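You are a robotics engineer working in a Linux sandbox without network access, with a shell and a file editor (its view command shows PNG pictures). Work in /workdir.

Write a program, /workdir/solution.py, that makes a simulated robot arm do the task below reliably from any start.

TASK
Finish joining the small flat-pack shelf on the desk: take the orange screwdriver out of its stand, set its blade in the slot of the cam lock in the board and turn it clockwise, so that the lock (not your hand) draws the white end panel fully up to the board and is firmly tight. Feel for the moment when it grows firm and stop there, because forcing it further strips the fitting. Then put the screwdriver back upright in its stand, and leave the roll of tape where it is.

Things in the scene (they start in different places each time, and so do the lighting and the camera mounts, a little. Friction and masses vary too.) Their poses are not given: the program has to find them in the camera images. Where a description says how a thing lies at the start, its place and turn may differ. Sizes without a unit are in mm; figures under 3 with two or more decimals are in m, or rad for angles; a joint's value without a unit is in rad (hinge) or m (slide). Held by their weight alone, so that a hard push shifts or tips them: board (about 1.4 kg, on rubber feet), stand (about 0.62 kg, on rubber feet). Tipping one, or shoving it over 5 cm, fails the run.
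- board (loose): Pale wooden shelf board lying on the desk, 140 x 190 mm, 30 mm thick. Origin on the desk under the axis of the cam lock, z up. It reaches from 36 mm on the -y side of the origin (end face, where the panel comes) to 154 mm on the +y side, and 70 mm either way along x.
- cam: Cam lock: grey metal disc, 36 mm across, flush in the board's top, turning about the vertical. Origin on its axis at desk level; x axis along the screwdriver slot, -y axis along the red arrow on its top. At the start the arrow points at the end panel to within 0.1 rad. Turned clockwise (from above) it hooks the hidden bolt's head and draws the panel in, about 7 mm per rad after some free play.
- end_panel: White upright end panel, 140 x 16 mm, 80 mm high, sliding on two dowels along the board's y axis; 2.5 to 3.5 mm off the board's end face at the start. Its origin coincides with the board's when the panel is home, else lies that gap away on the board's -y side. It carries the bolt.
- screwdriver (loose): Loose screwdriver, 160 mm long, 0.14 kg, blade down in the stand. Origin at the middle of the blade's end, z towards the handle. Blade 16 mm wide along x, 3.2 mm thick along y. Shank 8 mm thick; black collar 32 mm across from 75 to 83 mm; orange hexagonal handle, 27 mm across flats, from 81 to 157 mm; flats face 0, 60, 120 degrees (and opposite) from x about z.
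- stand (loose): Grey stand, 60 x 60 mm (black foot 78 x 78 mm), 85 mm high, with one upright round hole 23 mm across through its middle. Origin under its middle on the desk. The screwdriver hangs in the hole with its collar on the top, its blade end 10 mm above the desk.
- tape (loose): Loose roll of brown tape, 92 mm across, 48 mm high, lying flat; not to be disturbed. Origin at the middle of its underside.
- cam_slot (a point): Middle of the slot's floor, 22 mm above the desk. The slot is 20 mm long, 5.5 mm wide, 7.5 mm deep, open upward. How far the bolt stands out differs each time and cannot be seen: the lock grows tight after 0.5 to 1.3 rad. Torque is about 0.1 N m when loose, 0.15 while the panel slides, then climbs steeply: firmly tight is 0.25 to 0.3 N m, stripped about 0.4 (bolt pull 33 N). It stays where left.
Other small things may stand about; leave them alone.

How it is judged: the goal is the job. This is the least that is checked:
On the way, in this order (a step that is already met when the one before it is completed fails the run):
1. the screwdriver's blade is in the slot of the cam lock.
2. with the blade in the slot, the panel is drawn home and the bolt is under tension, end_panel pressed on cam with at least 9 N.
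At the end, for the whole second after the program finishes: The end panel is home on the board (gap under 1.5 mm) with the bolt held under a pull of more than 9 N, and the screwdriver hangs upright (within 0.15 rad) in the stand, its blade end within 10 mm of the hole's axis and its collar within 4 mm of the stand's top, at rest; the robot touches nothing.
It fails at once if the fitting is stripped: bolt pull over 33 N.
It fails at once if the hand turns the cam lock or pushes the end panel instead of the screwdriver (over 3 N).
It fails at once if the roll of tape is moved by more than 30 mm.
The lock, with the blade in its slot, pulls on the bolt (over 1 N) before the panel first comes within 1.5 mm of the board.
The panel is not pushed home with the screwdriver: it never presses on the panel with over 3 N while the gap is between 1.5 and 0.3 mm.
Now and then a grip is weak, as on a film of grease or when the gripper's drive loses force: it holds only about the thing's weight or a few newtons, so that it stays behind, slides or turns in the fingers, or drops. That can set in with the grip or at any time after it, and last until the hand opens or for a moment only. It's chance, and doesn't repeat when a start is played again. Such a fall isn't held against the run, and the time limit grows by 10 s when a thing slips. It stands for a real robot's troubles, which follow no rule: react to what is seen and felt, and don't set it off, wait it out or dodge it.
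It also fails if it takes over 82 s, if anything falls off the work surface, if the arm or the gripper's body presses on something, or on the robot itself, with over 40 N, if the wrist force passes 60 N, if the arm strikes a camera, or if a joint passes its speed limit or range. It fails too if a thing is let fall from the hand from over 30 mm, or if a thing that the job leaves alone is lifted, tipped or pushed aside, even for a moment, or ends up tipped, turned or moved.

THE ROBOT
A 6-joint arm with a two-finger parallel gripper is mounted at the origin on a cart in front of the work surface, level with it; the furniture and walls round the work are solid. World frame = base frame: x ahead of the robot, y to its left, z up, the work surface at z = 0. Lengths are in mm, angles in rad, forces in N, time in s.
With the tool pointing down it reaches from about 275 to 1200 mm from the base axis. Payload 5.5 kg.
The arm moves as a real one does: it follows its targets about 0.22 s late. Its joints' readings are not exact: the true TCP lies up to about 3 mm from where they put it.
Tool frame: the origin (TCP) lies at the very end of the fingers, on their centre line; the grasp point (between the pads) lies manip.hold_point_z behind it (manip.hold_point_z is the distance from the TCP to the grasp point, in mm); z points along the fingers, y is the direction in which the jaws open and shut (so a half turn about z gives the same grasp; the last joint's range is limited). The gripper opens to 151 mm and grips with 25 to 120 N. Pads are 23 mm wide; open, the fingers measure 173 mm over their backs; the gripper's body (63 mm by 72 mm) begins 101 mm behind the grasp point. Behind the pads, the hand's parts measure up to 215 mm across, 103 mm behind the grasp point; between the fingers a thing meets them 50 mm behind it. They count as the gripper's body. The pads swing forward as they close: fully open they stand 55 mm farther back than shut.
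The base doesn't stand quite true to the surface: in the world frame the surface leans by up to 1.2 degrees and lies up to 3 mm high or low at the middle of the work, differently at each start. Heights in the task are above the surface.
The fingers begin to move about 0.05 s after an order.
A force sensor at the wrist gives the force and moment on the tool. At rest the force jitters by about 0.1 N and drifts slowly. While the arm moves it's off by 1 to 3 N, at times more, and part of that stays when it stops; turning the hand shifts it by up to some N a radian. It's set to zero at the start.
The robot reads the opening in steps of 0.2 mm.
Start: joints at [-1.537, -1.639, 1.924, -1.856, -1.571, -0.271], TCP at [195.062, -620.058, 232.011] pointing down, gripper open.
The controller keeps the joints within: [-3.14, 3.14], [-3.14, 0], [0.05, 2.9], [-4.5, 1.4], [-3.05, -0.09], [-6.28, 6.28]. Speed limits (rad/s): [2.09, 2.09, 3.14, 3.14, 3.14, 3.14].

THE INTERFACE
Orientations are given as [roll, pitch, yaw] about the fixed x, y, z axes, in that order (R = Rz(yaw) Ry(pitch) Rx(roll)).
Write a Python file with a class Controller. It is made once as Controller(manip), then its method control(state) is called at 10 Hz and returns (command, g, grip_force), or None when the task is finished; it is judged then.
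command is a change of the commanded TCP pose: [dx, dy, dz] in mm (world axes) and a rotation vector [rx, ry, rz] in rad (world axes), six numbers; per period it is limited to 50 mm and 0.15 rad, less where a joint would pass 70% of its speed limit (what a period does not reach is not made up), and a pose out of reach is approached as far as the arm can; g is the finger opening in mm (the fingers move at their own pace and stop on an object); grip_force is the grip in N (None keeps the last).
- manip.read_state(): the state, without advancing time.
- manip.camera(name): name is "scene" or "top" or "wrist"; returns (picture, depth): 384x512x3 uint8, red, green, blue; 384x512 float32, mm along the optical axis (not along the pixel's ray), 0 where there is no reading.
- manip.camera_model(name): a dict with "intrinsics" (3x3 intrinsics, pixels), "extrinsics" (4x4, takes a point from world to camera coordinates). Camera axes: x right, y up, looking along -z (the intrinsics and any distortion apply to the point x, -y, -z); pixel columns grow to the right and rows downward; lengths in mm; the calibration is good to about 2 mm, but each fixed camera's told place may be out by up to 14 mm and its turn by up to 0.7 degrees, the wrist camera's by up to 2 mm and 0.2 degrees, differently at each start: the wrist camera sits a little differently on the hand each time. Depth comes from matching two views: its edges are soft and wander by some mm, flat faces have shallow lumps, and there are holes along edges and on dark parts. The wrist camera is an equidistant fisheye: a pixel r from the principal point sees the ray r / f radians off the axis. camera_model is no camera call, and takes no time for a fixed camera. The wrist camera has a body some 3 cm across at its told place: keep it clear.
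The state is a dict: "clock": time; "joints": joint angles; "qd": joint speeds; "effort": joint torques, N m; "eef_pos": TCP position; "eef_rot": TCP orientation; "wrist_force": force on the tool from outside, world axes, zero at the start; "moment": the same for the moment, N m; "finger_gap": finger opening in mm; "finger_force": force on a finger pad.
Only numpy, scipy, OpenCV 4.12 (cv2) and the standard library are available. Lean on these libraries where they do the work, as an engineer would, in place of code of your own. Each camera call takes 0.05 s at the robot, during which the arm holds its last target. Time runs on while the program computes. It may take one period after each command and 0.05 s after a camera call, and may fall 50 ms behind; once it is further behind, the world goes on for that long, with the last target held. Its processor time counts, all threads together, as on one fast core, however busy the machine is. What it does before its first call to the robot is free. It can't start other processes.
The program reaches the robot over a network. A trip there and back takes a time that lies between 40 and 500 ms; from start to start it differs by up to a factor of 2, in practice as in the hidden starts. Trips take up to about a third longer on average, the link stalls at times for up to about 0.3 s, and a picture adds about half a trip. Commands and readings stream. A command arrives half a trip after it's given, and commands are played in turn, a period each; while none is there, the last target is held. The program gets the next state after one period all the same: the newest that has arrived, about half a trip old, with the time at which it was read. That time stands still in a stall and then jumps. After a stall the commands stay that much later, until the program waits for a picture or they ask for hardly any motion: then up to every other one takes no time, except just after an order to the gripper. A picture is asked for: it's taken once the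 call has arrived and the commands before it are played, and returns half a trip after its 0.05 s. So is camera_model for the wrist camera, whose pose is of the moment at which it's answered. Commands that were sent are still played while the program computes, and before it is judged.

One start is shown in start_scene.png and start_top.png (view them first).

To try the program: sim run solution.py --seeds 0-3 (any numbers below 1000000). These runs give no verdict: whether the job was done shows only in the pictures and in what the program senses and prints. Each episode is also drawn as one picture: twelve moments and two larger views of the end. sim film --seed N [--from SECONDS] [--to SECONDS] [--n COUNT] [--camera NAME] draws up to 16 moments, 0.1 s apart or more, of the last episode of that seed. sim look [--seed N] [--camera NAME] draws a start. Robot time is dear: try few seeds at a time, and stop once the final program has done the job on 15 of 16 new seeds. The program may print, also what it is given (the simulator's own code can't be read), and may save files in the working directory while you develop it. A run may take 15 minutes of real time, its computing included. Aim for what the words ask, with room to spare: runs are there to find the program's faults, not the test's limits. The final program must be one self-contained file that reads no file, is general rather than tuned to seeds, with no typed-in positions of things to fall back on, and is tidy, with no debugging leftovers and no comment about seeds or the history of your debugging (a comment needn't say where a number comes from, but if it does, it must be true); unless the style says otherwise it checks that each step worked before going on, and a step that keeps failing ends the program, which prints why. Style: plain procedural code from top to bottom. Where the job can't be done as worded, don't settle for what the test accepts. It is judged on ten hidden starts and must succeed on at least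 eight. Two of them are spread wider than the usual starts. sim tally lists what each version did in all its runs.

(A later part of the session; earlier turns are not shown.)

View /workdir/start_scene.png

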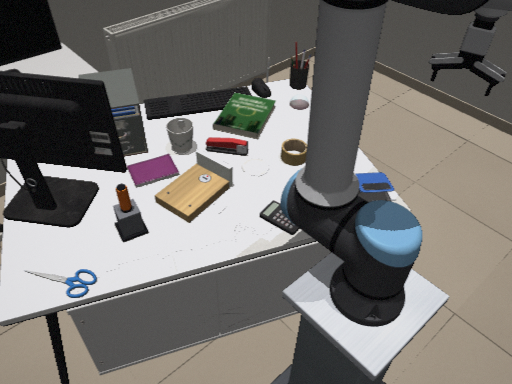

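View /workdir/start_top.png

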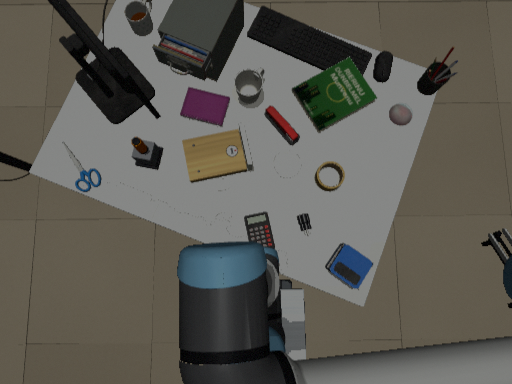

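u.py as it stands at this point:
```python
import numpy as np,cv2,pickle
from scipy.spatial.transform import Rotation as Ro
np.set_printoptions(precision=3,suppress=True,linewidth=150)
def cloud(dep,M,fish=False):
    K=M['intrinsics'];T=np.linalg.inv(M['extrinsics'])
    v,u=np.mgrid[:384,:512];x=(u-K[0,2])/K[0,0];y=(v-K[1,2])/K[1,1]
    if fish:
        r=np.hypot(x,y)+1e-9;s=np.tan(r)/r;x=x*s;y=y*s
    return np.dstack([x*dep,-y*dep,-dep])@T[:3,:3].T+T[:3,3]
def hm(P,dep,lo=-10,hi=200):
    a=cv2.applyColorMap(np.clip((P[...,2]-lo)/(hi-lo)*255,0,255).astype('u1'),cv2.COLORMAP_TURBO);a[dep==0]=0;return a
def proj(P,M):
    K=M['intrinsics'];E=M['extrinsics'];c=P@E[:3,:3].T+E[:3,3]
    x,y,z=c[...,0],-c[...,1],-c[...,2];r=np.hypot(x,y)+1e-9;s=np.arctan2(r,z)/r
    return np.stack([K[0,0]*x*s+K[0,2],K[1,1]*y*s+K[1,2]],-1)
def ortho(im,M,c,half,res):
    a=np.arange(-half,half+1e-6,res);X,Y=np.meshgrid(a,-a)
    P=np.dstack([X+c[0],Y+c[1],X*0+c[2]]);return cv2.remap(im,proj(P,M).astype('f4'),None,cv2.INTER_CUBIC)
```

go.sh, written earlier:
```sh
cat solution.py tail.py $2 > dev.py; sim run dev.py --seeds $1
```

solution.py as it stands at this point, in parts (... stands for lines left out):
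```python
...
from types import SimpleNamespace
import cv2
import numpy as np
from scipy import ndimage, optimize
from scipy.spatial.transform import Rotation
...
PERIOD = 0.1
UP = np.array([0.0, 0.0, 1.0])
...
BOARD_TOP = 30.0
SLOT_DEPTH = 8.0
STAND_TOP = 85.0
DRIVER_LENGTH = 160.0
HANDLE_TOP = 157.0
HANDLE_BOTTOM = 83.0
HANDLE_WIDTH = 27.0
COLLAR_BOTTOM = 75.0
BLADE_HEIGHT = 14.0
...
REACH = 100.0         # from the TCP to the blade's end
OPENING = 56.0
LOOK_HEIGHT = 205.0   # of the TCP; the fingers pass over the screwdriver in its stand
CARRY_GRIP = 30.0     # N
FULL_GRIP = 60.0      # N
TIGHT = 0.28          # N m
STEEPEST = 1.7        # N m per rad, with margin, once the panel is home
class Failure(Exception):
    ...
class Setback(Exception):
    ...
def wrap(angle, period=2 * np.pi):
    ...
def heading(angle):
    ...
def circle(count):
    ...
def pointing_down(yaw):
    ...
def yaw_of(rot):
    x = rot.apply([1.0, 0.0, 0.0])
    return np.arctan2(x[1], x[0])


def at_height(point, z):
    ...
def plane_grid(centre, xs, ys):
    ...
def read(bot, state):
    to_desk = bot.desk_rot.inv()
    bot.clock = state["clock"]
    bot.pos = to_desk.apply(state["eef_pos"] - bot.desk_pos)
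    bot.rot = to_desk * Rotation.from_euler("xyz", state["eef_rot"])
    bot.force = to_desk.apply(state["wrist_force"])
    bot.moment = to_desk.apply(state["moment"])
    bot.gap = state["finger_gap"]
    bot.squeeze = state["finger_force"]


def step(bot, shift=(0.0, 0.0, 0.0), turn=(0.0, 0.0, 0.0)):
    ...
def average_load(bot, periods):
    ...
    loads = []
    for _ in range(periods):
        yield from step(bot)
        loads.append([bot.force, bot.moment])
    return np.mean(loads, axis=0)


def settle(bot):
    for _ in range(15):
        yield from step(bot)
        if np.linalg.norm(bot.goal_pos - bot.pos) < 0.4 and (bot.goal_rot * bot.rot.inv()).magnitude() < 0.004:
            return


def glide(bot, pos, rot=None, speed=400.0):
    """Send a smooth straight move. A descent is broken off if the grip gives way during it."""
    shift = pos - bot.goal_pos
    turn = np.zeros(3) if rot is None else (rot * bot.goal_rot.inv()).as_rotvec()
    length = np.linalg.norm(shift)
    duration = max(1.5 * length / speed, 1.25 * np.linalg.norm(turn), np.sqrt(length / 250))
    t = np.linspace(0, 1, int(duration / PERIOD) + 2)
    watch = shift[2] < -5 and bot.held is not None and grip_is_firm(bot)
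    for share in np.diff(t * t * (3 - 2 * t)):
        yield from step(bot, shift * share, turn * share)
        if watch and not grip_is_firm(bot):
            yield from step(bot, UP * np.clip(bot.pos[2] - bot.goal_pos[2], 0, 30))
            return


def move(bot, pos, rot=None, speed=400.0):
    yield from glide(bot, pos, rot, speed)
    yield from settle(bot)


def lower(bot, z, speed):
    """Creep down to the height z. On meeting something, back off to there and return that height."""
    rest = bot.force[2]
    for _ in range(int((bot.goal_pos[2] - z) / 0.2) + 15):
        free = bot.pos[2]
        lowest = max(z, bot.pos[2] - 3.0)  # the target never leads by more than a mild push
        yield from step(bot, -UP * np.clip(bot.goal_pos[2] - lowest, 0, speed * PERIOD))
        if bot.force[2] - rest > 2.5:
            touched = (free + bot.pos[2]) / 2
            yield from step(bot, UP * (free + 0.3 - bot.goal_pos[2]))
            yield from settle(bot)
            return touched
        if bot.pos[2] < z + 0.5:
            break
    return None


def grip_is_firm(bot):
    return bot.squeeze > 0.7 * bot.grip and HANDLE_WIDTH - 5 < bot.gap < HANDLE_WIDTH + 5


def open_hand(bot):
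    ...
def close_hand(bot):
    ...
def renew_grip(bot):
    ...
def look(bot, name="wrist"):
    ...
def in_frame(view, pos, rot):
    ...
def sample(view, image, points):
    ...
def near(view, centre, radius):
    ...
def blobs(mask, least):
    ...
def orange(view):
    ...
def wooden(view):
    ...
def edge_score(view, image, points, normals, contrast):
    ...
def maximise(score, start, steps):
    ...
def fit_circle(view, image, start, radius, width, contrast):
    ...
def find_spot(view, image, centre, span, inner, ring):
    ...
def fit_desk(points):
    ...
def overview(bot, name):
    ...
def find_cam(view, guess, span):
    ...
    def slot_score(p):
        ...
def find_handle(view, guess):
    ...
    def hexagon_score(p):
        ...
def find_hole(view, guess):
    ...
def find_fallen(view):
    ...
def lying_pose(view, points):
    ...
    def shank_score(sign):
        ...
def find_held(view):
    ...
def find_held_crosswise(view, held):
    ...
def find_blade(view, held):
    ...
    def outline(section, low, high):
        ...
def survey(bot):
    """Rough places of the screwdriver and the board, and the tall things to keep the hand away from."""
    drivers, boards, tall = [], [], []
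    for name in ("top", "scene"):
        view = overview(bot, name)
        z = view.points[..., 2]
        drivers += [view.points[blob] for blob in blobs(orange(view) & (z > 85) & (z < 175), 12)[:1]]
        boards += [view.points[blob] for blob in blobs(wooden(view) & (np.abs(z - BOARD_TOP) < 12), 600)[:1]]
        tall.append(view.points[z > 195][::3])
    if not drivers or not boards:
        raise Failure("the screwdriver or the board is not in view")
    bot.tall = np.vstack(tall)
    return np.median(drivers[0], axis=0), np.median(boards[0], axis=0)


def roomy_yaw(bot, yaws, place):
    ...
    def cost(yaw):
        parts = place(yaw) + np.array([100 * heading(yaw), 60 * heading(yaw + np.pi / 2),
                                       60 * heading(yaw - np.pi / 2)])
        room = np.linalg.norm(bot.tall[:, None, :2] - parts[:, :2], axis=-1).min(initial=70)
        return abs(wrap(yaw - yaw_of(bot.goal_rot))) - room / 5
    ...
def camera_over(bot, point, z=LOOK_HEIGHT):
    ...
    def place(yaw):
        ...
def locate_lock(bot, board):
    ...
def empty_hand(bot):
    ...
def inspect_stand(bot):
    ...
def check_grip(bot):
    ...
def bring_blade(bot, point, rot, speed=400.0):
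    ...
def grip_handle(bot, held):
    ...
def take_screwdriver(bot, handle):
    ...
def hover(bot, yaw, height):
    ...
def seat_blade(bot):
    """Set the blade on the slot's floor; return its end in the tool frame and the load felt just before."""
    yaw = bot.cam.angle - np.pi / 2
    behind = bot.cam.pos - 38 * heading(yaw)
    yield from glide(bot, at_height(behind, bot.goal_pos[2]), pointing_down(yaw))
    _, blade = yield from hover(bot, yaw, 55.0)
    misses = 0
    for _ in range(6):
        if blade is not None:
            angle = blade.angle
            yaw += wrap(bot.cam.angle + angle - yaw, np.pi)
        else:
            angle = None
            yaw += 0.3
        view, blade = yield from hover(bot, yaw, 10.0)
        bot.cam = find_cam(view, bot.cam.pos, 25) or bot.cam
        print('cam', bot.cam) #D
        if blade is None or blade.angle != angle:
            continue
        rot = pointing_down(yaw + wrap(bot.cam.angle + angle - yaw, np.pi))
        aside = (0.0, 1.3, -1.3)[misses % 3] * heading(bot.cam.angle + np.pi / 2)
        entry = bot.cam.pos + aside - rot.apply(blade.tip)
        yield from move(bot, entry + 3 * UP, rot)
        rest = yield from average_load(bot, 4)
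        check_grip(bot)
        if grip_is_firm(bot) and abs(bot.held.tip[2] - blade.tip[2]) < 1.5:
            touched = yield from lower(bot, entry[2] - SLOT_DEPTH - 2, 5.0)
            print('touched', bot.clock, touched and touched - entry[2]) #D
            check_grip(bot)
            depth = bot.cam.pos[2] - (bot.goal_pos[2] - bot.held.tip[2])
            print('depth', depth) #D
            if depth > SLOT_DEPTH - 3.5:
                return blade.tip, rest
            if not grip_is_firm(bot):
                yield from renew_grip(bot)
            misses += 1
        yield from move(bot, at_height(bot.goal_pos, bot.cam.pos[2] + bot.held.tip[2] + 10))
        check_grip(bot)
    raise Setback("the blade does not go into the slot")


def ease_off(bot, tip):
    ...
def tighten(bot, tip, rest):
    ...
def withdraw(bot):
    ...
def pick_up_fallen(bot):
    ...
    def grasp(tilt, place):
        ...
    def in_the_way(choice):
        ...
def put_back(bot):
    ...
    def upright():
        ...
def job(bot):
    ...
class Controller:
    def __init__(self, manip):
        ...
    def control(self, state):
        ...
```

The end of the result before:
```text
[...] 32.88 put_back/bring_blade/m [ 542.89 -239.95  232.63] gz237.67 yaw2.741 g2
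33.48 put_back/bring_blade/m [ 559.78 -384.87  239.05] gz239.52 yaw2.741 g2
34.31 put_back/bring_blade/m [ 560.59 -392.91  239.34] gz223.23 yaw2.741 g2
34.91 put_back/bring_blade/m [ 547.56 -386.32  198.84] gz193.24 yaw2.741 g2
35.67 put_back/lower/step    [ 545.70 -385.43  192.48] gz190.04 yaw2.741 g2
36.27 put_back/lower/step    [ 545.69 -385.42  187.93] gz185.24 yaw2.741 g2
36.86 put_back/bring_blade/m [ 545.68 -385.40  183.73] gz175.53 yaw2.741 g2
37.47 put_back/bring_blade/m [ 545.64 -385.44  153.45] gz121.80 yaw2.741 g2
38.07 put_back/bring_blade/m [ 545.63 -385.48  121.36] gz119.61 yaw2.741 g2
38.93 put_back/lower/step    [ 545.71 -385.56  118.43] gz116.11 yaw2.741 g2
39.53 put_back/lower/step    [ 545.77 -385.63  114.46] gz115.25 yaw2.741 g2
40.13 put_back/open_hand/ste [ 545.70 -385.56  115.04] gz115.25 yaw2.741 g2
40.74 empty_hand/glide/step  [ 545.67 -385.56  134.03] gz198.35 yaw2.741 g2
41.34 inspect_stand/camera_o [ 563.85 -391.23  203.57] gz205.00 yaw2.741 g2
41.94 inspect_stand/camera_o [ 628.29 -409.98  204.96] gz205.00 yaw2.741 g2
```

```bash
cd /workdir; cat > rp.py <<'E'
from u import *
import solution as S
from types import SimpleNamespace as NS
def view(p,over=False):
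    m=NS(camera=lambda n:(p['rgb'],p['depth']),camera_model=lambda n:p['M'])
    b=NS(manip=m,desk_pos=p['dp'],desk_rot=p['dr'])
    return S.overview(b,p['name']) if over else S.look(b,p['name'])
def pics(t): return pickle.load(open(f'd/pics_{t}.pkl','rb'))
E
python3 -c "
from rp import *
L=pickle.load(open('d/log_44402.pkl','rb'));print([round(l['q'][5],2) for l in L[:220:15]])
r=[]
for p in pics(45533)[:2]:
    v=view(p,1);z=v.points[...,2];o=np.zeros((700,500,3),'u1')
    d=np.linalg.norm(v.points-v.pos,axis=-1);d=np.nan_to_num(d).astype('f4')
    sm=(cv2.dilate(d,np.ones((3,3)))-cv2.erode(d,np.ones((3,3))))<25
    for m,c in ((z>195,(0,0,255)),((z>195)&(z<500)&sm,(0,255,0))):
        q=v.points[m];q=q[q[:,0]>0];o[np.clip((350-q[:,1]/2).astype(int),0,699),np.clip((q[:,0]/2).astype(int),0,499)]=c
    r.append(o)
cv2.imwrite('m.png',np.hstack(r))"
```

View /workdir/m.png

```text
[np.float64(-0.27), np.float64(-0.06), np.float64(1.06), np.float64(1.33), np.float64(1.82), np.float64(2.63), np.float64(4.16), np.float64(4.53), np.float64(4.53), np.float64(4.54), np.float64(5.87), np.float64(6.28), np.float64(6.28), np.float64(5.82), np.float64(5.29)]
```

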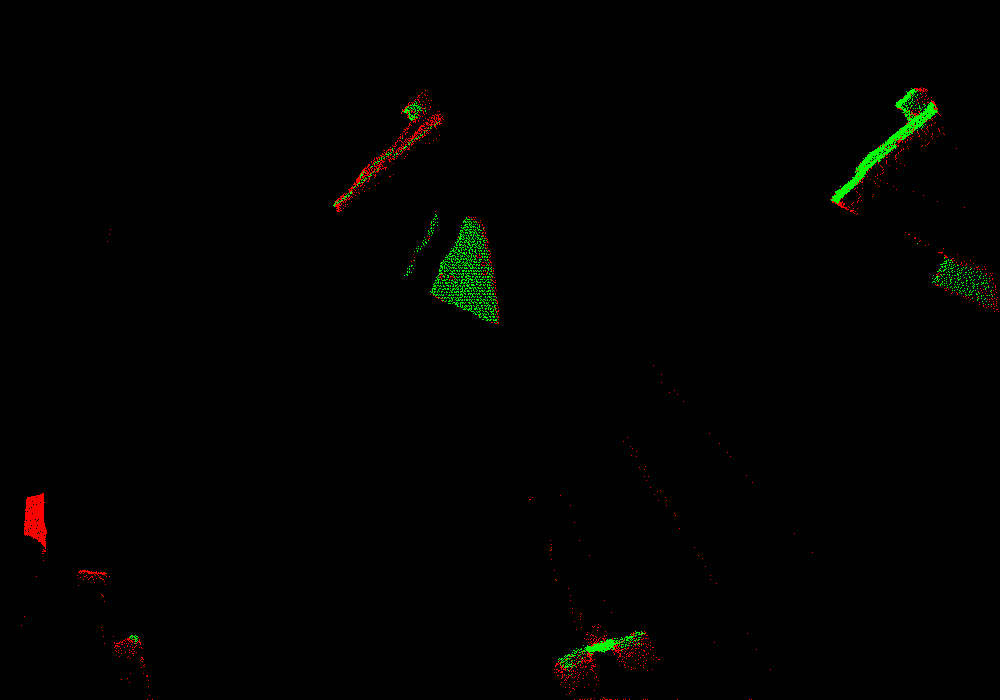

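```bash
cd /workdir; cat > ed.py <<'E'
s=open('solution.py').read()
def rep(a,b):
    global s
    assert s.count(a)==1,a
    s=s.replace(a,b)
def between(a,b,new):
    global s
    i=s.index(a);j=s.index(b,i) if b else len(s);s=s[:i]+new+s[j:]
def save(): open('solution.py','w').write(s)
E
python3 - <<'E'
from ed import *
rep('''    x = rot.apply([1.0, 0.0, 0.0])
    return np.arctan2(x[1], x[0])
''','''    """Direction of the camera's side of the hand; taken from the jaws' axis, which is kept level."""
    jaws = rot.apply([0.0, 1.0, 0.0])
    return np.arctan2(jaws[0], -jaws[1])
''')
rep('''    bot.gap = state''','''    bot.last_joint = state["joints"][5]
    bot.gap = state''')
between("def settle(","def lower(",'''def settle(bot):
    """Wait for the arm to reach its target."""
    for _ in range(20):
        yield from step(bot)
        off, askew = np.linalg.norm(bot.goal_pos - bot.pos), (bot.goal_rot * bot.rot.inv()).magnitude()
        if off < 0.4 and askew < 0.004:
            return
    if off > 5 or askew > 0.05:
        raise Failure("the arm does not reach its target")


def turn_to(bot, pos, yaw, limit=5.0):
    """The turn about the vertical that leads to a yaw: the short way, unless that winds the last joint past limit."""
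    turn = wrap(yaw - yaw_of(bot.goal_rot))
    swing = np.arctan2(pos[1], pos[0]) - np.arctan2(bot.pos[1], bot.pos[0])
    joint = bot.last_joint + swing - wrap(yaw_of(bot.goal_rot) - yaw_of(bot.rot)) - turn
    return turn + 2 * np.pi * np.sign(joint) if abs(joint) > limit and abs(turn) > 0.3 else turn


def glide(bot, pos, rot=None, speed=400.0, winding=5.0):
    """Send a smooth straight move. A descent is broken off if the grip gives way during it."""
    start, rot = bot.goal_rot, bot.goal_rot if rot is None else rot
    shift = pos - bot.goal_pos
    swivel = UP * turn_to(bot, pos, yaw_of(rot), winding)
    tilt = (start.inv() * Rotation.from_rotvec(-swivel) * rot).as_rotvec()
    length = np.linalg.norm(shift)
    duration = max(1.5 * length / speed, np.sqrt(length / 250), 1.2 * np.hypot(swivel[2], 1.5 * np.linalg.norm(tilt)))
    t = np.linspace(0, 1, int(duration / PERIOD) + 2)
    progress = t * t * (3 - 2 * t)
    watch = shift[2] < -5 and bot.held is not None and grip_is_firm(bot)
    for done, share in zip(progress[1:], np.diff(progress)):
        target = Rotation.from_rotvec(done * swivel) * start * Rotation.from_rotvec(done * tilt)
        yield from step(bot, shift * share, (target * bot.goal_rot.inv()).as_rotvec())
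        if watch and not grip_is_firm(bot):
            yield from step(bot, UP * np.clip(bot.pos[2] - bot.goal_pos[2], 0, 30))
            return


def move(bot, pos, rot=None, speed=400.0):
    yield from glide(bot, pos, rot, speed)
    yield from settle(bot)


''')
rep("return abs(wrap(yaw - yaw_of(bot.goal_rot))) - room / 5","return abs(turn_to(bot, place(yaw), yaw)) - room / 5")
rep("bot.goal_pos[2]), pointing_down(yaw))\n    _, blade","bot.goal_pos[2]), pointing_down(yaw), winding=3.2)\n    _, blade")
rep("        tall.append(view.points[z > 195][::3])",'''        distance = np.nan_to_num(np.linalg.norm(view.points - view.pos, axis=-1))
        solid = ndimage.morphological_gradient(distance, size=3) < 30  # not the stray points along edges
        tall.append(view.points[solid & (z > 195) & (z < 520) & ~near(view, bot.pos, 160)][::2])''')
rep("entry + 3 * UP","entry + 4 * UP")
rep("if depth > SLOT_DEPTH - 3.5:","if touched is not None and depth > 3:")
save()
E
cat > injA.py <<'E'
_C2=Controller
class Controller(_C2):
    n=0
    def control(s,st):
        r=super().control(st)
        if s.n==0 and r and s.who().startswith('seat_blade/move'): s.n=1;print('INJECT drop')
        if 0<s.n<=10 and r:
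            s.n+=1; r=(r[0],70,r[2])
        return r
E
cat > injB.py <<'E'
_C2=Controller
class Controller(_C2):
    k={}
    def control(s,st):
        w=s.who().split('/')[:2] if s.job else []
        st=dict(st)
        for key,at in (('hover',25),('tighten',45)):
            if key in w:
                s.k[key]=s.k.get(key,0)+1
                if s.k[key]==at: s.fake=True
        if s.bot.opening>0: s.fake=False
        if s.fake: st['finger_force']=9.
        return super().control(st)
E
sh go.sh 6 injB.py; sh go.sh 9 injB.py;  sh go.sh 10-11 injA.py
```

```text
seed 6: ran (51.9 s, 0.48 s of it while the program computed)
  peaks (forces smoothed over 0.04 s; joint_speed as a share of its limit): {'wrist_N': 18.21, 'joint_speed': 0.44}
  printed:
    TAG 44402
    cam namespace(pos=array([538.15,  24.38,  30.61]), angle=np.float64(-0.020806556734421333), q=(np.float64(0.7241929173469543), np.float64(0.9059264659881592)))
    handle 6.2 namespace(pos=array([ 528.05, -201.94,   13.69]), flat=np.float64(0.5405820255075061), score=np.float64(0.8920862674713135)) [ 543.39 -190.73  427.81]
    cap [  1.99  -0.33 -60.2 ]
      held 10.8 [-0.05  0.82 99.56] -0.013 26.1 30
      held 13.0 [  0.36   0.82 100.04] -0.01 26.1 30
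    blade [  0.36   0.82 100.04] [  0.11   0.32 100.04] 0.52 [0.99 0.57 0.71]
    WEAK 14.8 9.0 26.1 seat_blade/hover/bring_blade/move/settle/step
      held 15.1 [-0.13  0.74 99.78] -0.013 26.1 9
    The grip has given way; renewing it with the blade on the board.
    firm/open 17.3 30.6 26.1 seat_blade/hover/renew_grip/average_load/step
    renew 33.0 26.112 29.828071324154735 [-0.37 -0.03  2.4 ]
      held 17.7 [ -0.13   0.61 100.56] -0.005 26.1 30
      held 18.8 [ -0.52   0.7  100.36] -0.008 26.1 30
    blade [ -0.52   0.7  100.36] [  0.23   0.95 100.36] 0.52 [0.99 0.55 0.67]
    cam namespace(pos=array([540.74,  24.81,  31.53]), angle=np.float64(-0.013310594346917379), q=(np.float64(0.7315384149551392), np.float64(0.9387441873550415)))
      held 20.1 [  0.32   0.68 100.5 ] -0.002 26.1 30
    touched 23.3667 -6.09278832755534
      held 23.4 [ -0.16   0.74 100.47] -0.005 26.1 30
    depth 5.674430092964798
    The grip has given way; renewing it with the blade in the slot.
    WEAK 28.0 9.0 25.2 tighten/ease_off/move/glide/step
    firm/open 29.0 63.4 25.2 tighten/renew_grip/average_load/step
    WEAK 29.1 0.0 29.0 tighten/renew_grip/average_load/step
    firm/open 29.3 59.4 25.3 tighten/renew_grip/average_load/step
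    renew 33.0 25.344 59.40432666800916 [-0.71  0.03  4.3 ]
    Lock tight at 0.276 N m after 1.22 rad.
    curve 36.1 [0.03 0.17 0.18 0.16 0.18 0.19 0.24 0.24 0.28] [ 0.42 -0.27  4.22]
      held 39.0 [  0.45   0.69 101.49] -0.018 25.2 60
      held 39.0 [  0.     0.63 101.51] -0.021 25.2 60
      held 41.8 [  0.41   0.54 101.68] -0.018 25.2 60
    hole [ 531.05 -201.94   87.58] [ 531.05 -201.75   87.58] [ 528.05 -201.94   13.69] 0.9281209111213684 0.9760838747024536
      held 43.0 [ -0.31   0.64 102.09] -0.023 25.2 60
      held 46.4 [  0.39   0.69 101.92] -0.018 25.2 60
    collar [0. 0. 0.] -73.35665864705085
    handle 50.4 namespace(pos=array([ 530.8 , -200.04,   13.81]), flat=np.float64(0.9804184280505791), score=np.float64(0.902813196182251)) [ 531.01 -201.71  427.81]
    Done: the lock is tight and the screwdriver hangs in its stand.
seed 6 drawn, picture: /workdir/pics/film_14_6.png
1 run
seed 9: ran (49.16 s, 0.42 s of it while the program computed)
  peaks (forces smoothed over 0.04 s; joint_speed as a share of its limit): {'wrist_N': 13.77, 'joint_speed': 0.45}
  printed:
    TAG 46635
    cam namespace(pos=array([579.75,  66.54,  30.56]), angle=np.float64(0.17435583075961736), q=(np.float64(0.6886285543441772), np.float64(0.8648051023483276)))
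    handle 6.4 namespace(pos=array([ 556.36, -232.49,   12.05]), flat=np.float64(0.9240534116719965), score=np.float64(0.889406681060791)) [ 562.27 -221.03  427.83]
    cap [  1.21  -0.9  -59.26]
      held 10.9 [ -2.69   1.07 100.62] -0.023 26.1 30
      held 13.3 [ -1.42   0.94 100.99] -0.015 26.1 30
    blade [ -1.42   0.94 100.99] [ -0.92   0.94 100.99] 1.57 [0.53 0.99 0.51]
      held 14.4 [ -1.45   0.95 101.1 ] -0.015 26.1 30
    blade [ -1.45   0.95 101.1 ] [ -0.45   1.2  101.1 ] 1.57 [0.53 0.98 0.51]
    cam namespace(pos=array([581.31,  65.88,  30.5 ]), angle=np.float64(0.17755862902835182), q=(np.float64(0.6670226454734802), np.float64(0.8982974886894226)))
      held 16.1 [ -1.95   0.99 100.68] -0.018 26.1 30
    touched 19.3417 -7.545247423529034
      held 19.3 [ -2.36   0.99 100.62] -0.021 26.1 30
    depth 6.5513743161039955
    The grip has given way; renewing it with the blade in the slot.
    WEAK 24.0 9.0 25.2 tighten/ease_off/move/glide/step
    firm/open 25.0 63.3 25.2 tighten/renew_grip/average_load/step
    WEAK 25.1 0.0 30.1 tighten/renew_grip/average_load/step
    firm/open 25.3 59.5 25.3 tighten/renew_grip/average_load/step
    renew 33.0 25.344 59.50581486336887 [-1.57  0.24  4.64]
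    Lock tight at 0.276 N m after 1.27 rad.
    curve 33.5 [0.1  0.19 0.2  0.21 0.2  0.21 0.2  0.24 0.29] [0.64 0.46 3.58]
      held 36.4 [ -2.48   1.06 101.64] -0.023 25.2 60
      held 36.4 [ -2.5    1.07 101.66] -0.023 25.2 60
      held 39.4 [ -3.33   0.9  101.79] -0.028 25.2 60
    hole [ 557.36 -231.49   86.18] [ 557.72 -230.89   86.18] [ 556.36 -232.49   12.05] 0.9351783990859985 0.8632215261459351
      held 40.5 [ -2.92   1.07 102.13] -0.026 25.2 60
      held 43.6 [ -2.97   1.05 101.98] -0.026 25.2 60
    collar [0. 0. 0.] -74.19537174549475
    handle 47.6 namespace(pos=array([ 556.5 , -229.7 ,   11.59]), flat=np.float64(0.09335919831565093), score=np.float64(0.9016056060791016)) [ 557.68 -230.95  427.83]
    Done: the lock is tight and the screwdriver hangs in its stand.
seed 9 drawn, picture: /workdir/pics/film_15_9.png
1 run
seed 10: ran (82.47 s, 0.81 s of it while the program computed)
  peaks (forces smoothed over 0.04 s; joint_speed as a share of its limit): {'wrist_N': 29.72, 'joint_speed': 0.54}
  printed:
    TAG 45087
    cam namespace(pos=array([469.61, 156.4 ,  30.41]), angle=np.float64(-0.17018902113679057), q=(np.float64(0.7820046544075012), np.float64(0.9323697090148926)))
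    handle 6.7 namespace(pos=array([559.06, 394.97,  10.35]), flat=np.float64(0.5413212523684268), score=np.float64(0.9114262461662292)) [554.63 384.34 427.83]
    cap [  1.44  -2.5  -59.89]
      held 11.9 [-0.95 -1.29 99.71] -0.015 26.1 30
      held 14.1 [ -1.01  -1.15 100.04] -0.015 26.1 30
    blade [ -1.01  -1.15 100.04] [ -0.01  -1.4  100.04] 1.57 [0.61 0.99 0.6 ]
      held 15.4 [ -0.77  -1.23 100.32] -0.013 26.1 30
    blade [ -0.77  -1.23 100.32] [ -0.02  -1.48 100.32] 1.57 [0.63 0.99 0.61]
    cam namespace(pos=array([472.07, 155.12,  30.82]), angle=np.float64(-0.17495209175855186), q=(np.float64(0.7723172903060913), np.float64(0.9461368918418884)))
    INJECT drop
    WEAK 15.9 0.0 37.8 seat_blade/move/glide/step
      held 16.9 [ -0.77  -1.23 100.32] -0.013 57.0 0
    Setback at 17.6 s: the screwdriver has slipped out of the hand.
    firm/open 17.6 0.0 -0.0 empty_hand/open_hand/step
    handle 20.6 None [559.05 394.94 427.83]
    hole [561.06 395.97  84.34] [559.27 393.1   84.34] [559.06 394.97  10.35] 0.9568215608596802 0.8094085454940796
    lying [445.8   10.38  18.16] [-0.17 -0.99  0.03] [71.22 24.36 13.31] 1.6181126495862377 -0.10620310964559192
    choice (0.5, 112) 0
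    cross -0.8905027407072623 0.014073451800872475 -5.435103986086345 [-1.36 -1.98 -2.04 -1.19 -1.55 -2.14 -1.3  -1.39 -1.31 -1.39] [-5.41 -4.87 -4.91 -5.08 -5.07 -4.58 -4.53 -4.56 -4.58 -4.78]
      held 31.5 [98.08 -1.56 48.77] 0.884 23.4 61
    cross 0.20214531261821378 0.003758780215485396 0.009912691172760115 [ 0.71  0.73 -0.39  0.08 -0.32 -0.16  0.15  0.38  0.82 -0.14] [ 0.24 -0.35  0.14  0.14  0.34  0.21  0.39  0.45  0.28 -0.14]
      held 31.5 [97.91 -1.38 48.67] 0.882 23.4 61
    cross -0.006990319218374452 0.001942820646839286 -0.4914124707960287 [-0.13 -1.11 -0.58 -0.25 -0.68 -1.1  -0.42  0.55  0.78  0.05] [-0.41 -0.77 -0.18 -0.51 -0.5  -0.37  0.04 -0.32 -0.56 -0.51]
      held 35.7 [97.68 -1.67 49.1 ] 0.882 23.4 61
    hole [562.27 390.1   87.82] [561.88 389.35  87.82] [559.27 393.1   84.34] 0.9979480504989624 0.1505868285894394
    cross -0.14846229724973625 -0.006353123559509202 0.588605021282839 [-0.08 -0.24  0.29  0.32 -0.17 -0.56 -0.36  0.25  0.59  0.93] [0.7  0.57 0.03 0.09 0.34 0.4  0.44 0.35 0.08 0.2 ]
      held 37.0 [98.09 -1.57 48.65] 0.885 23.4 61
      held 40.2 [98.09 -1.57 48.65] 0.885 23.4 61
    collar [0. 0. 0.] -71.90604698188845
    handle 45.5 namespace(pos=array([556.42, 394.34,  10.48]), flat=np.float64(0.18857204914745326), score=np.float64(0.8811452984809875)) [559.3  392.94 427.77]
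    cap [  1.88  -1.18 -59.81]
      held 50.2 [ 0.15 -1.27 99.85] -0.013 26.1 30
      held 52.2 [  0.8   -1.29 100.24] -0.008 26.1 30
    blade [  0.8   -1.29 100.24] [  1.05  -0.79 100.24] 1.57 [0.6  0.99 0.6 ]
      held 53.5 [ -0.56  -1.29 100.1 ] -0.015 26.1 30
    blade [ -0.56  -1.29 100.1 ] [  0.69  -0.79 100.1 ] 1.57 [0.62 0.99 0.6 ]
    cam namespace(pos=array([472.23, 155.14,  30.84]), angle=np.float64(-0.1809373900471403), q=(np.float64(0.7701224684715271), np.float64(0.9459884166717529)))
      held 55.2 [ 0.68 -1.28 99.84] -0.008 26.1 30
    touched 58.4333 -6.915592630811375
      held 58.4 [ 0.19 -1.28 99.8 ] -0.01 26.1 30
    depth 6.122088693440205
    Lock tight at 0.278 N m after 0.99 rad.
    curve 67.7 [0.12 0.2  0.2  0.19 0.19 0.19 0.21 0.26 0.29] [ 0.2  -0.82 -0.01]
      held 69.2 [ 0.43 -1.32 99.92] -0.01 25.2 63
      held 69.2 [ -0.06  -1.31 100.06] -0.013 25.2 63
      held 72.2 [ -0.12  -1.22 100.07] -0.013 25.2 63
    hole [559.42 391.34  84.8 ] [560.82 392.74  84.8 ] [556.42 394.34  10.48] 0.9754092693328857 0.7098054885864258
      held 73.5 [ -0.38  -1.34 100.35] -0.015 25.2 63
      held 76.6 [  0.76  -1.33 100.45] -0.008 25.2 63
    collar [0. 0. 0.] -74.22469962144793
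    handle 80.8 namespace(pos=array([559.46, 394.46,  10.5 ]), flat=np.float64(0.015804033641675964), score=np.float64(0.9018855690956116)) [560.78 392.71 427.82]
    Done: the lock is tight and the screwdriver hangs in its stand.
seed 11: ran (45.78 s, 0.59 s of it while the program computed)
  peaks (forces smoothed over 0.04 s; joint_speed as a share of its limit): {'wrist_N': 10.61, 'joint_speed': 0.7}
  printed:
    TAG 45525
    cam namespace(pos=array([409.39, 118.79,  30.37]), angle=np.float64(-0.32737733396773566), q=(np.float64(0.7295742034912109), np.float64(0.9450214505195618)))
    handle 7.0 namespace(pos=array([ 455.35, -278.7 ,   13.22]), flat=np.float64(0.12756614106889208), score=np.float64(0.916876494884491)) [ 436.19 -274.6   427.8 ]
    cap [  1.35  -1.76 -59.47]
      held 11.8 [ -1.63   0.96 100.3 ] -0.018 26.1 30
      held 14.7 [ -1.67   0.92 100.74] -0.018 26.1 30
    blade [ -1.67   0.92 100.74] [ -0.67   0.42 100.74] 1.57 [0.63 0.99 0.6 ]
      held 16.0 [ -1.34   0.96 100.67] -0.015 26.1 30
    blade [ -1.34   0.96 100.67] [ -0.84   0.46 100.67] 1.57 [0.62 0.99 0.6 ]
    cam namespace(pos=array([412.49, 119.14,  30.82]), angle=np.float64(-0.32528540587574006), q=(np.float64(0.7228044271469116), np.float64(0.9684446454048157)))
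    INJECT drop
    WEAK 16.5 0.0 37.8 seat_blade/move/glide/step
      held 17.5 [ -1.34   0.96 100.67] -0.015 59.7 0
    Setback at 18.0 s: the screwdriver has slipped out of the hand.
    firm/open 18.0 0.0 0.0 empty_hand/open_hand/step
    handle 21.1 None [ 455.34 -278.68  427.8 ]
    hole [ 460.35 -277.7    86.83] [ 458.25 -276.05   86.83] [ 455.35 -278.7    13.22] 0.7495747804641724 0.9889786839485168
    lying [469.1  328.96  36.2 ] [0.16 0.62 0.77] [71.46 28.06 17.41] 1.4108368217311527 0.09714959995144695
    choice (0.5, 112) 0
    cross 2.408294608819361 0.06162557745076557 -5.484325390026007 [-0.48 -0.42 -0.1  -0.57 -0.25  0.7  -0.61 -0.39 -0.3  -0.65] [-4.38 -3.9  -3.64 -3.12 -2.93 -2.93 -2.53 -1.78 -2.04 -1.41]
      held 35.3 [103.72  -0.31 -43.19] 0.949 25.9 61
    cross 0.8414750307033501 0.013541752291335309 -0.5669734859707585 [-0.26 -0.64 -0.12  0.32  0.25  1.35  0.06 -0.21 -0.33 -0.51] [-0.33 -0.07 -0.08 -0.06 -0.19 -0.14 -0.05  0.27  0.34  0.4 ]
      held 35.3 [103.11  -0.32 -42.39] 0.953 25.9 61
    Stopped: the arm does not reach its target.
seed 10 drawn, picture: /workdir/pics/film_17_10.png
seed 11 drawn, picture: /workdir/pics/film_17_11.png
2 run
```

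View /workdir/pics/film_17_11.png

```bash
cd /workdir; sim film --seed 10 --from 16 --to 46 --n 16 --camera scene; python3 -c "
from rp import *
L=pickle.load(open('d/log_45525.pkl','rb'))
for l in L[170::8]:print(round(l['t'],1),l['who'][:30],l['q'],l['pos'],l['gp'])
L=pickle.load(open('d/log_45087.pkl','rb'))
w=None
for l in L:
  if l['who'].split('/')[:2]!=w: w=l['who'].split('/')[:2];print(round(l['t'],1),w,l['q'])
"
```

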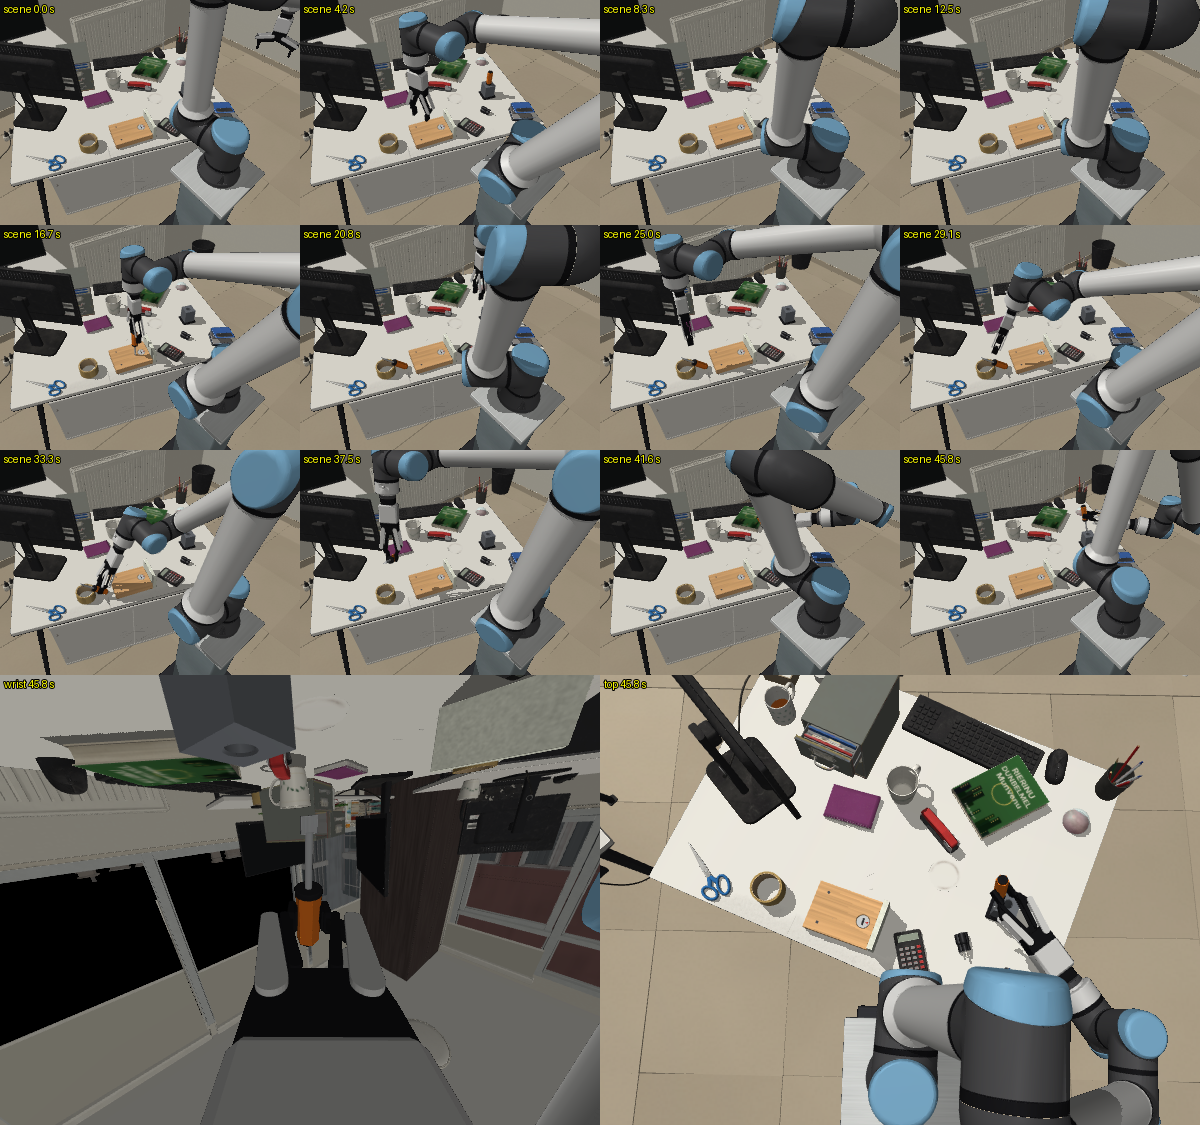

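```text
picture: /workdir/pics/part_2_10.png
19.2 inspect_stand/camera_over/move [-0.088 -2.019  2.286 -1.837 -1.574  1.809] [417.727 135.522 188.073] [420.925 114.539 205.   ]
20.0 inspect_stand/camera_over/move [-0.428 -2.014  2.252 -1.809 -1.575  1.469] [445.853 -14.842 205.117] [ 466.49  -149.548  205.   ]
20.8 inspect_stand/camera_over/move [-0.727 -1.878  2.171 -1.864 -1.575  1.171] [ 473.875 -191.758  205.002] [ 474.179 -194.113  205.   ]
21.9 pick_up_fallen/camera_over/mov [-0.684 -1.909  2.17  -1.832 -1.575  1.213] [ 471.528 -163.338  216.418] [461.23  -64.354 253.6  ]
22.7 pick_up_fallen/camera_over/mov [-0.384 -2.02   2.125 -1.676 -1.575  1.513] [455.075   1.025 278.189] [454.196   6.132 280.   ]
23.9 pick_up_fallen/camera_over/mov [-0.317 -2.014  2.127 -1.683 -1.575  1.581] [456.12   30.71  275.355] [461.731 130.969 256.27 ]
24.7 pick_up_fallen/camera_over/mov [ 0.209 -1.815  2.086 -1.838 -1.574  2.106] [473.009 276.405 229.125] [476.985 383.724 208.223]
25.5 pick_up_fallen/camera_over/mov [ 0.416 -1.664  2.007 -1.911 -1.573  2.313] [477.978 399.867 205.137] [478.008 400.677 205.   ]
26.6 pick_up_fallen/glide/step [ 0.422 -1.657  2.003 -1.904 -1.587  2.212] [477.618 397.957 203.168] [476.807 392.156 199.28 ]
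27.4 pick_up_fallen/glide/step [ 0.465 -1.655  2.026 -1.933 -1.684  1.645] [475.462 382.408 192.619] [473.943 371.837 185.64 ]
28.2 pick_up_fallen/glide/step [ 0.469 -1.77   2.214 -2.199 -1.737  0.73 ] [472.338 359.513 177.086] [470.524 347.585 169.36 ]
29.0 pick_up_fallen/glide/step [ 0.198 -1.951  2.435 -2.404 -1.411 -0.403] [468.378 335.861 160.772] [467.66  327.266 155.72 ]
29.8 pick_up_fallen/glide/step [-0.065 -1.954  2.44  -2.198 -1.112 -1.255] [466.686 321.057 151.195] [466.459 318.745 150.   ]
30.6 pick_up_fallen/move/glide/step [-0.095 -1.854  2.497 -2.297 -1.081 -1.392] [466.943 318.696  91.751] [467.209 321.646  65.976]
31.4 pick_up_fallen/move/settle/ste [-0.058 -1.744  2.538 -2.468 -1.085 -1.35 ] [470.439 334.032  44.499] [471.256 337.312  38.889]
32.2 pick_up_fallen/lower/step [-0.05  -1.725  2.542 -2.495 -1.086 -1.341] [471.263 337.316  38.123] [471.256 337.312  35.889]
33.0 pick_up_fallen/grip_handle/clo [-0.05  -1.721  2.544 -2.502 -1.086 -1.341] [471.392 337.309  36.03 ] [471.256 337.312  35.889]
33.8 pick_up_fallen/move/glide/step [-0.05  -1.757  2.526 -2.446 -1.086 -1.341] [471.096 337.252  53.924] [471.256 337.312 126.192]
34.6 pick_up_fallen/move/settle/ste [-0.048 -1.965  2.33  -2.045 -1.086 -1.339] [472.102 337.254 210.704] [471.256 337.312 240.   ]
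35.9 put_back/glide/step [-0.048 -1.987  2.288 -1.98  -1.086 -1.339] [471.103 337.29  239.784] [471.256 337.312 240.   ]
36.7 put_back/glide/step [-0.015 -1.898  2.192 -1.857 -1.128 -1.588] [471.129 337.251 239.749] [471.256 337.312 240.   ]
37.5 put_back/glide/step [ 0.153 -1.711  1.976 -1.665 -1.348 -2.233] [470.913 337.155 239.55 ] [471.256 337.312 240.   ]
38.3 put_back/glide/step [ 0.303 -1.702  1.96  -1.727 -1.551 -2.949] [471.066 337.292 239.66 ] [471.256 337.312 240.   ]
39.1 put_back/bring_blade/move/glid [ 0.32  -1.759  2.023 -1.828 -1.574 -3.403] [471.1   337.144 239.825] [471.46  324.172 240.244]
39.9 put_back/bring_blade/move/glid [ 0.149 -1.95   2.2   -1.982 -1.491 -3.585] [472.211 278.267 241.3  ] [473.543 190.097 242.733]
40.7 put_back/bring_blade/move/glid [-0.768 -2.462  2.513 -1.743 -0.928 -4.478] [467.418 122.183 239.409] [476.716 -14.057 246.523]
41.5 put_back/bring_blade/move/glid [-1.585 -2.078  2.516 -0.969 -0.718 -5.854] [473.69  -60.794 242.864] [ 479.525 -194.851  249.879]
42.3 put_back/bring_blade/move/sett [-1.633 -1.451  2.344 -0.832 -0.684 -6.275] [ 471.534 -202.297  244.718] [ 480.544 -260.429  251.096]
43.1 put_back/bring_blade/move/sett [-1.637 -1.396  2.309 -0.81  -0.689 -6.275] [ 468.562 -222.543  243.863] [ 480.544 -260.429  251.096]
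43.9 put_back/bring_blade/move/sett [-1.637 -1.396  2.309 -0.81  -0.689 -6.275] [ 468.554 -222.591  243.862] [ 480.544 -260.429  251.096]
0.0 ['locate_lock', 'camera_over'] [-1.537 -1.639  1.924 -1.856 -1.571 -0.271]
4.8 ['inspect_stand', 'camera_over'] [ 0.263 -1.823  2.125 -1.873 -1.571  1.529]
6.7 ['take_screwdriver', 'glide'] [ 0.459 -1.541  1.871 -1.889 -1.552  1.725]
8.0 ['take_screwdriver', 'move'] [ 0.366 -1.551  1.898 -1.904 -1.553  2.279]
9.3 ['take_screwdriver', 'glide'] [ 0.345 -1.492  2.002 -2.068 -1.554  2.421]
9.7 ['take_screwdriver', 'grip_handle'] [ 0.344 -1.492  2.002 -2.068 -1.554  2.421]
10.4 ['take_screwdriver', 'move'] [ 0.342 -1.49   2.    -2.068 -1.553  2.419]
11.9 ['seat_blade', 'glide'] [ 0.34  -1.556  1.889 -1.889 -1.554  2.416]
13.2 ['seat_blade', 'hover'] [ 0.105 -1.798  2.1   -1.856 -1.557  1.918]
15.4 ['seat_blade', 'move'] [ 0.026 -1.822  2.24  -1.97  -1.559  1.767]
16.5 ['seat_blade', 'average_load'] [-0.012 -1.838  2.252 -1.966 -1.559  1.731]
16.9 ['seat_blade', 'move'] [-0.013 -1.839  2.253 -1.966 -1.559  1.731]
17.6 ['empty_hand', 'open_hand'] [-0.013 -1.839  2.252 -1.964 -1.559  1.731]
18.0 ['empty_hand', 'glide'] [-0.013 -1.839  2.251 -1.964 -1.559  1.731]
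18.6 ['inspect_stand', 'camera_over'] [-0.014 -1.865  2.2   -1.887 -1.559  1.73 ]
20.6 ['pick_up_fallen', 'camera_over'] [ 0.454 -1.466  1.791 -1.884 -1.552  2.197]
24.3 ['pick_up_fallen', 'glide'] [-0.179 -1.975  2.218 -1.793 -1.563  1.564]
26.3 ['pick_up_fallen', 'move'] [ 0.056 -1.712  2.328 -2.048 -2.044  1.824]
27.7 ['pick_up_fallen', 'lower'] [ 0.02  -1.615  2.423 -2.258 -2.049  1.785]
28.6 ['pick_up_fallen', 'grip_handle'] [ 0.02  -1.61   2.426 -2.266 -2.049  1.784]
29.4 ['pick_up_fallen', 'move'] [ 0.02  -1.61   2.426 -2.267 -2.049  1.784]
31.5 ['put_back', 'glide'] [ 0.014 -1.863  2.153 -1.743 -2.05   1.778]
33.0 ['put_back', 'bring_blade'] [-0.311 -2.01   2.191 -1.765 -1.673  1.156]
37.0 ['put_back', 'lower'] [-0.209 -1.494  2.12  -1.55  -0.613  0.843]
38.8 ['put_back', 'bring_blade'] [-0.209 -1.483  2.129 -1.57  -0.613  0.843]
40.2 ['put_back', 'lower'] [-0.207 -1.403  2.183 -1.706 -0.612  0.846]
41.8 ['put_back', 'open_hand'] [-0.207 -1.397  2.186 -1.715 -0.612  0.846]
42.1 ['empty_hand', 'glide'] [-0.207 -1.397  2.186 -1.714 -0.612  0.846]
43.1 ['inspect_stand', 'camera_over'] [-0.266 -1.449  2.125 -1.538 -0.649  0.768]
45.5 ['take_screwdriver', 'glide'] [ 0.464 -1.51   1.839 -1.889 -1.549  1.851]
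46.4 ['take_screwdriver', 'move'] [ 0.398 -1.537  1.878 -1.899 -1.553  1.782]
47.7 ['take_screwdriver', 'glide'] [ 0.345 -1.496  2.007 -2.068 -1.553  1.727]
48.0 ['take_screwdriver', 'grip_handle'] [ 0.345 -1.496  2.007 -2.068 -1.554  1.727]
48.7 ['take_screwdriver', 'move'] [ 0.345 -1.494  2.005 -2.068 -1.554  1.727]
50.2 ['seat_blade', 'glide'] [ 0.342 -1.561  1.893 -1.889 -1.554  1.725]
51.4 ['seat_blade', 'hover'] [ 0.102 -1.796  2.099 -1.856 -1.557  1.771]
53.5 ['seat_blade', 'move'] [ 0.027 -1.817  2.235 -1.971 -1.559  1.773]
54.8 ['seat_blade', 'average_load'] [-0.05  -1.848  2.269 -1.973 -1.56   1.701]
55.2 ['seat_blade', 'lower'] [-0.051 -1.848  2.27  -1.973 -1.56   1.701]
58.4 ['tighten', 'average_load'] [-0.051 -1.839  2.284 -1.996 -1.56   1.701]
59.0 ['tighten', 'step'] [-0.051 -1.839  2.284 -1.996 -1.56   1.701]
67.7 ['tighten', 'ease_off'] [-0.053 -1.836  2.282 -1.997 -1.56   2.692]
68.5 ['withdraw', 'move'] [-0.053 -1.836  2.282 -1.997 -1.56   2.554]
69.2 ['put_back', 'glide'] [-0.053 -1.84   2.277 -1.988 -1.56   2.551]
70.4 ['put_back', 'bring_blade'] [-0.054 -1.882  2.194 -1.863 -1.56   2.55 ]
73.5 ['put_back', 'lower'] [ 0.342 -1.54   1.896 -1.9   -1.556  2.946]
75.2 ['put_back', 'bring_blade'] [ 0.343 -1.534  1.908 -1.918 -1.556  2.946]
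76.6 ['put_back', 'lower'] [ 0.344 -1.489  1.982 -2.038 -1.556  2.948]
78.5 ['put_back', 'open_hand'] [ 0.344 -1.483  1.989 -2.05  -1.556  2.948]
78.8 ['empty_hand', 'glide'] [ 0.344 -1.484  1.989 -2.05  -1.556  2.948]
79.5 ['inspect_stand', 'camera_over'] [ 0.343 -1.528  1.918 -1.934 -1.556  2.947]
80.8 [''] [ 0.425 -1.436  1.759 -1.881 -1.552  2.507]
```

View /workdir/pics/part_2_10.png

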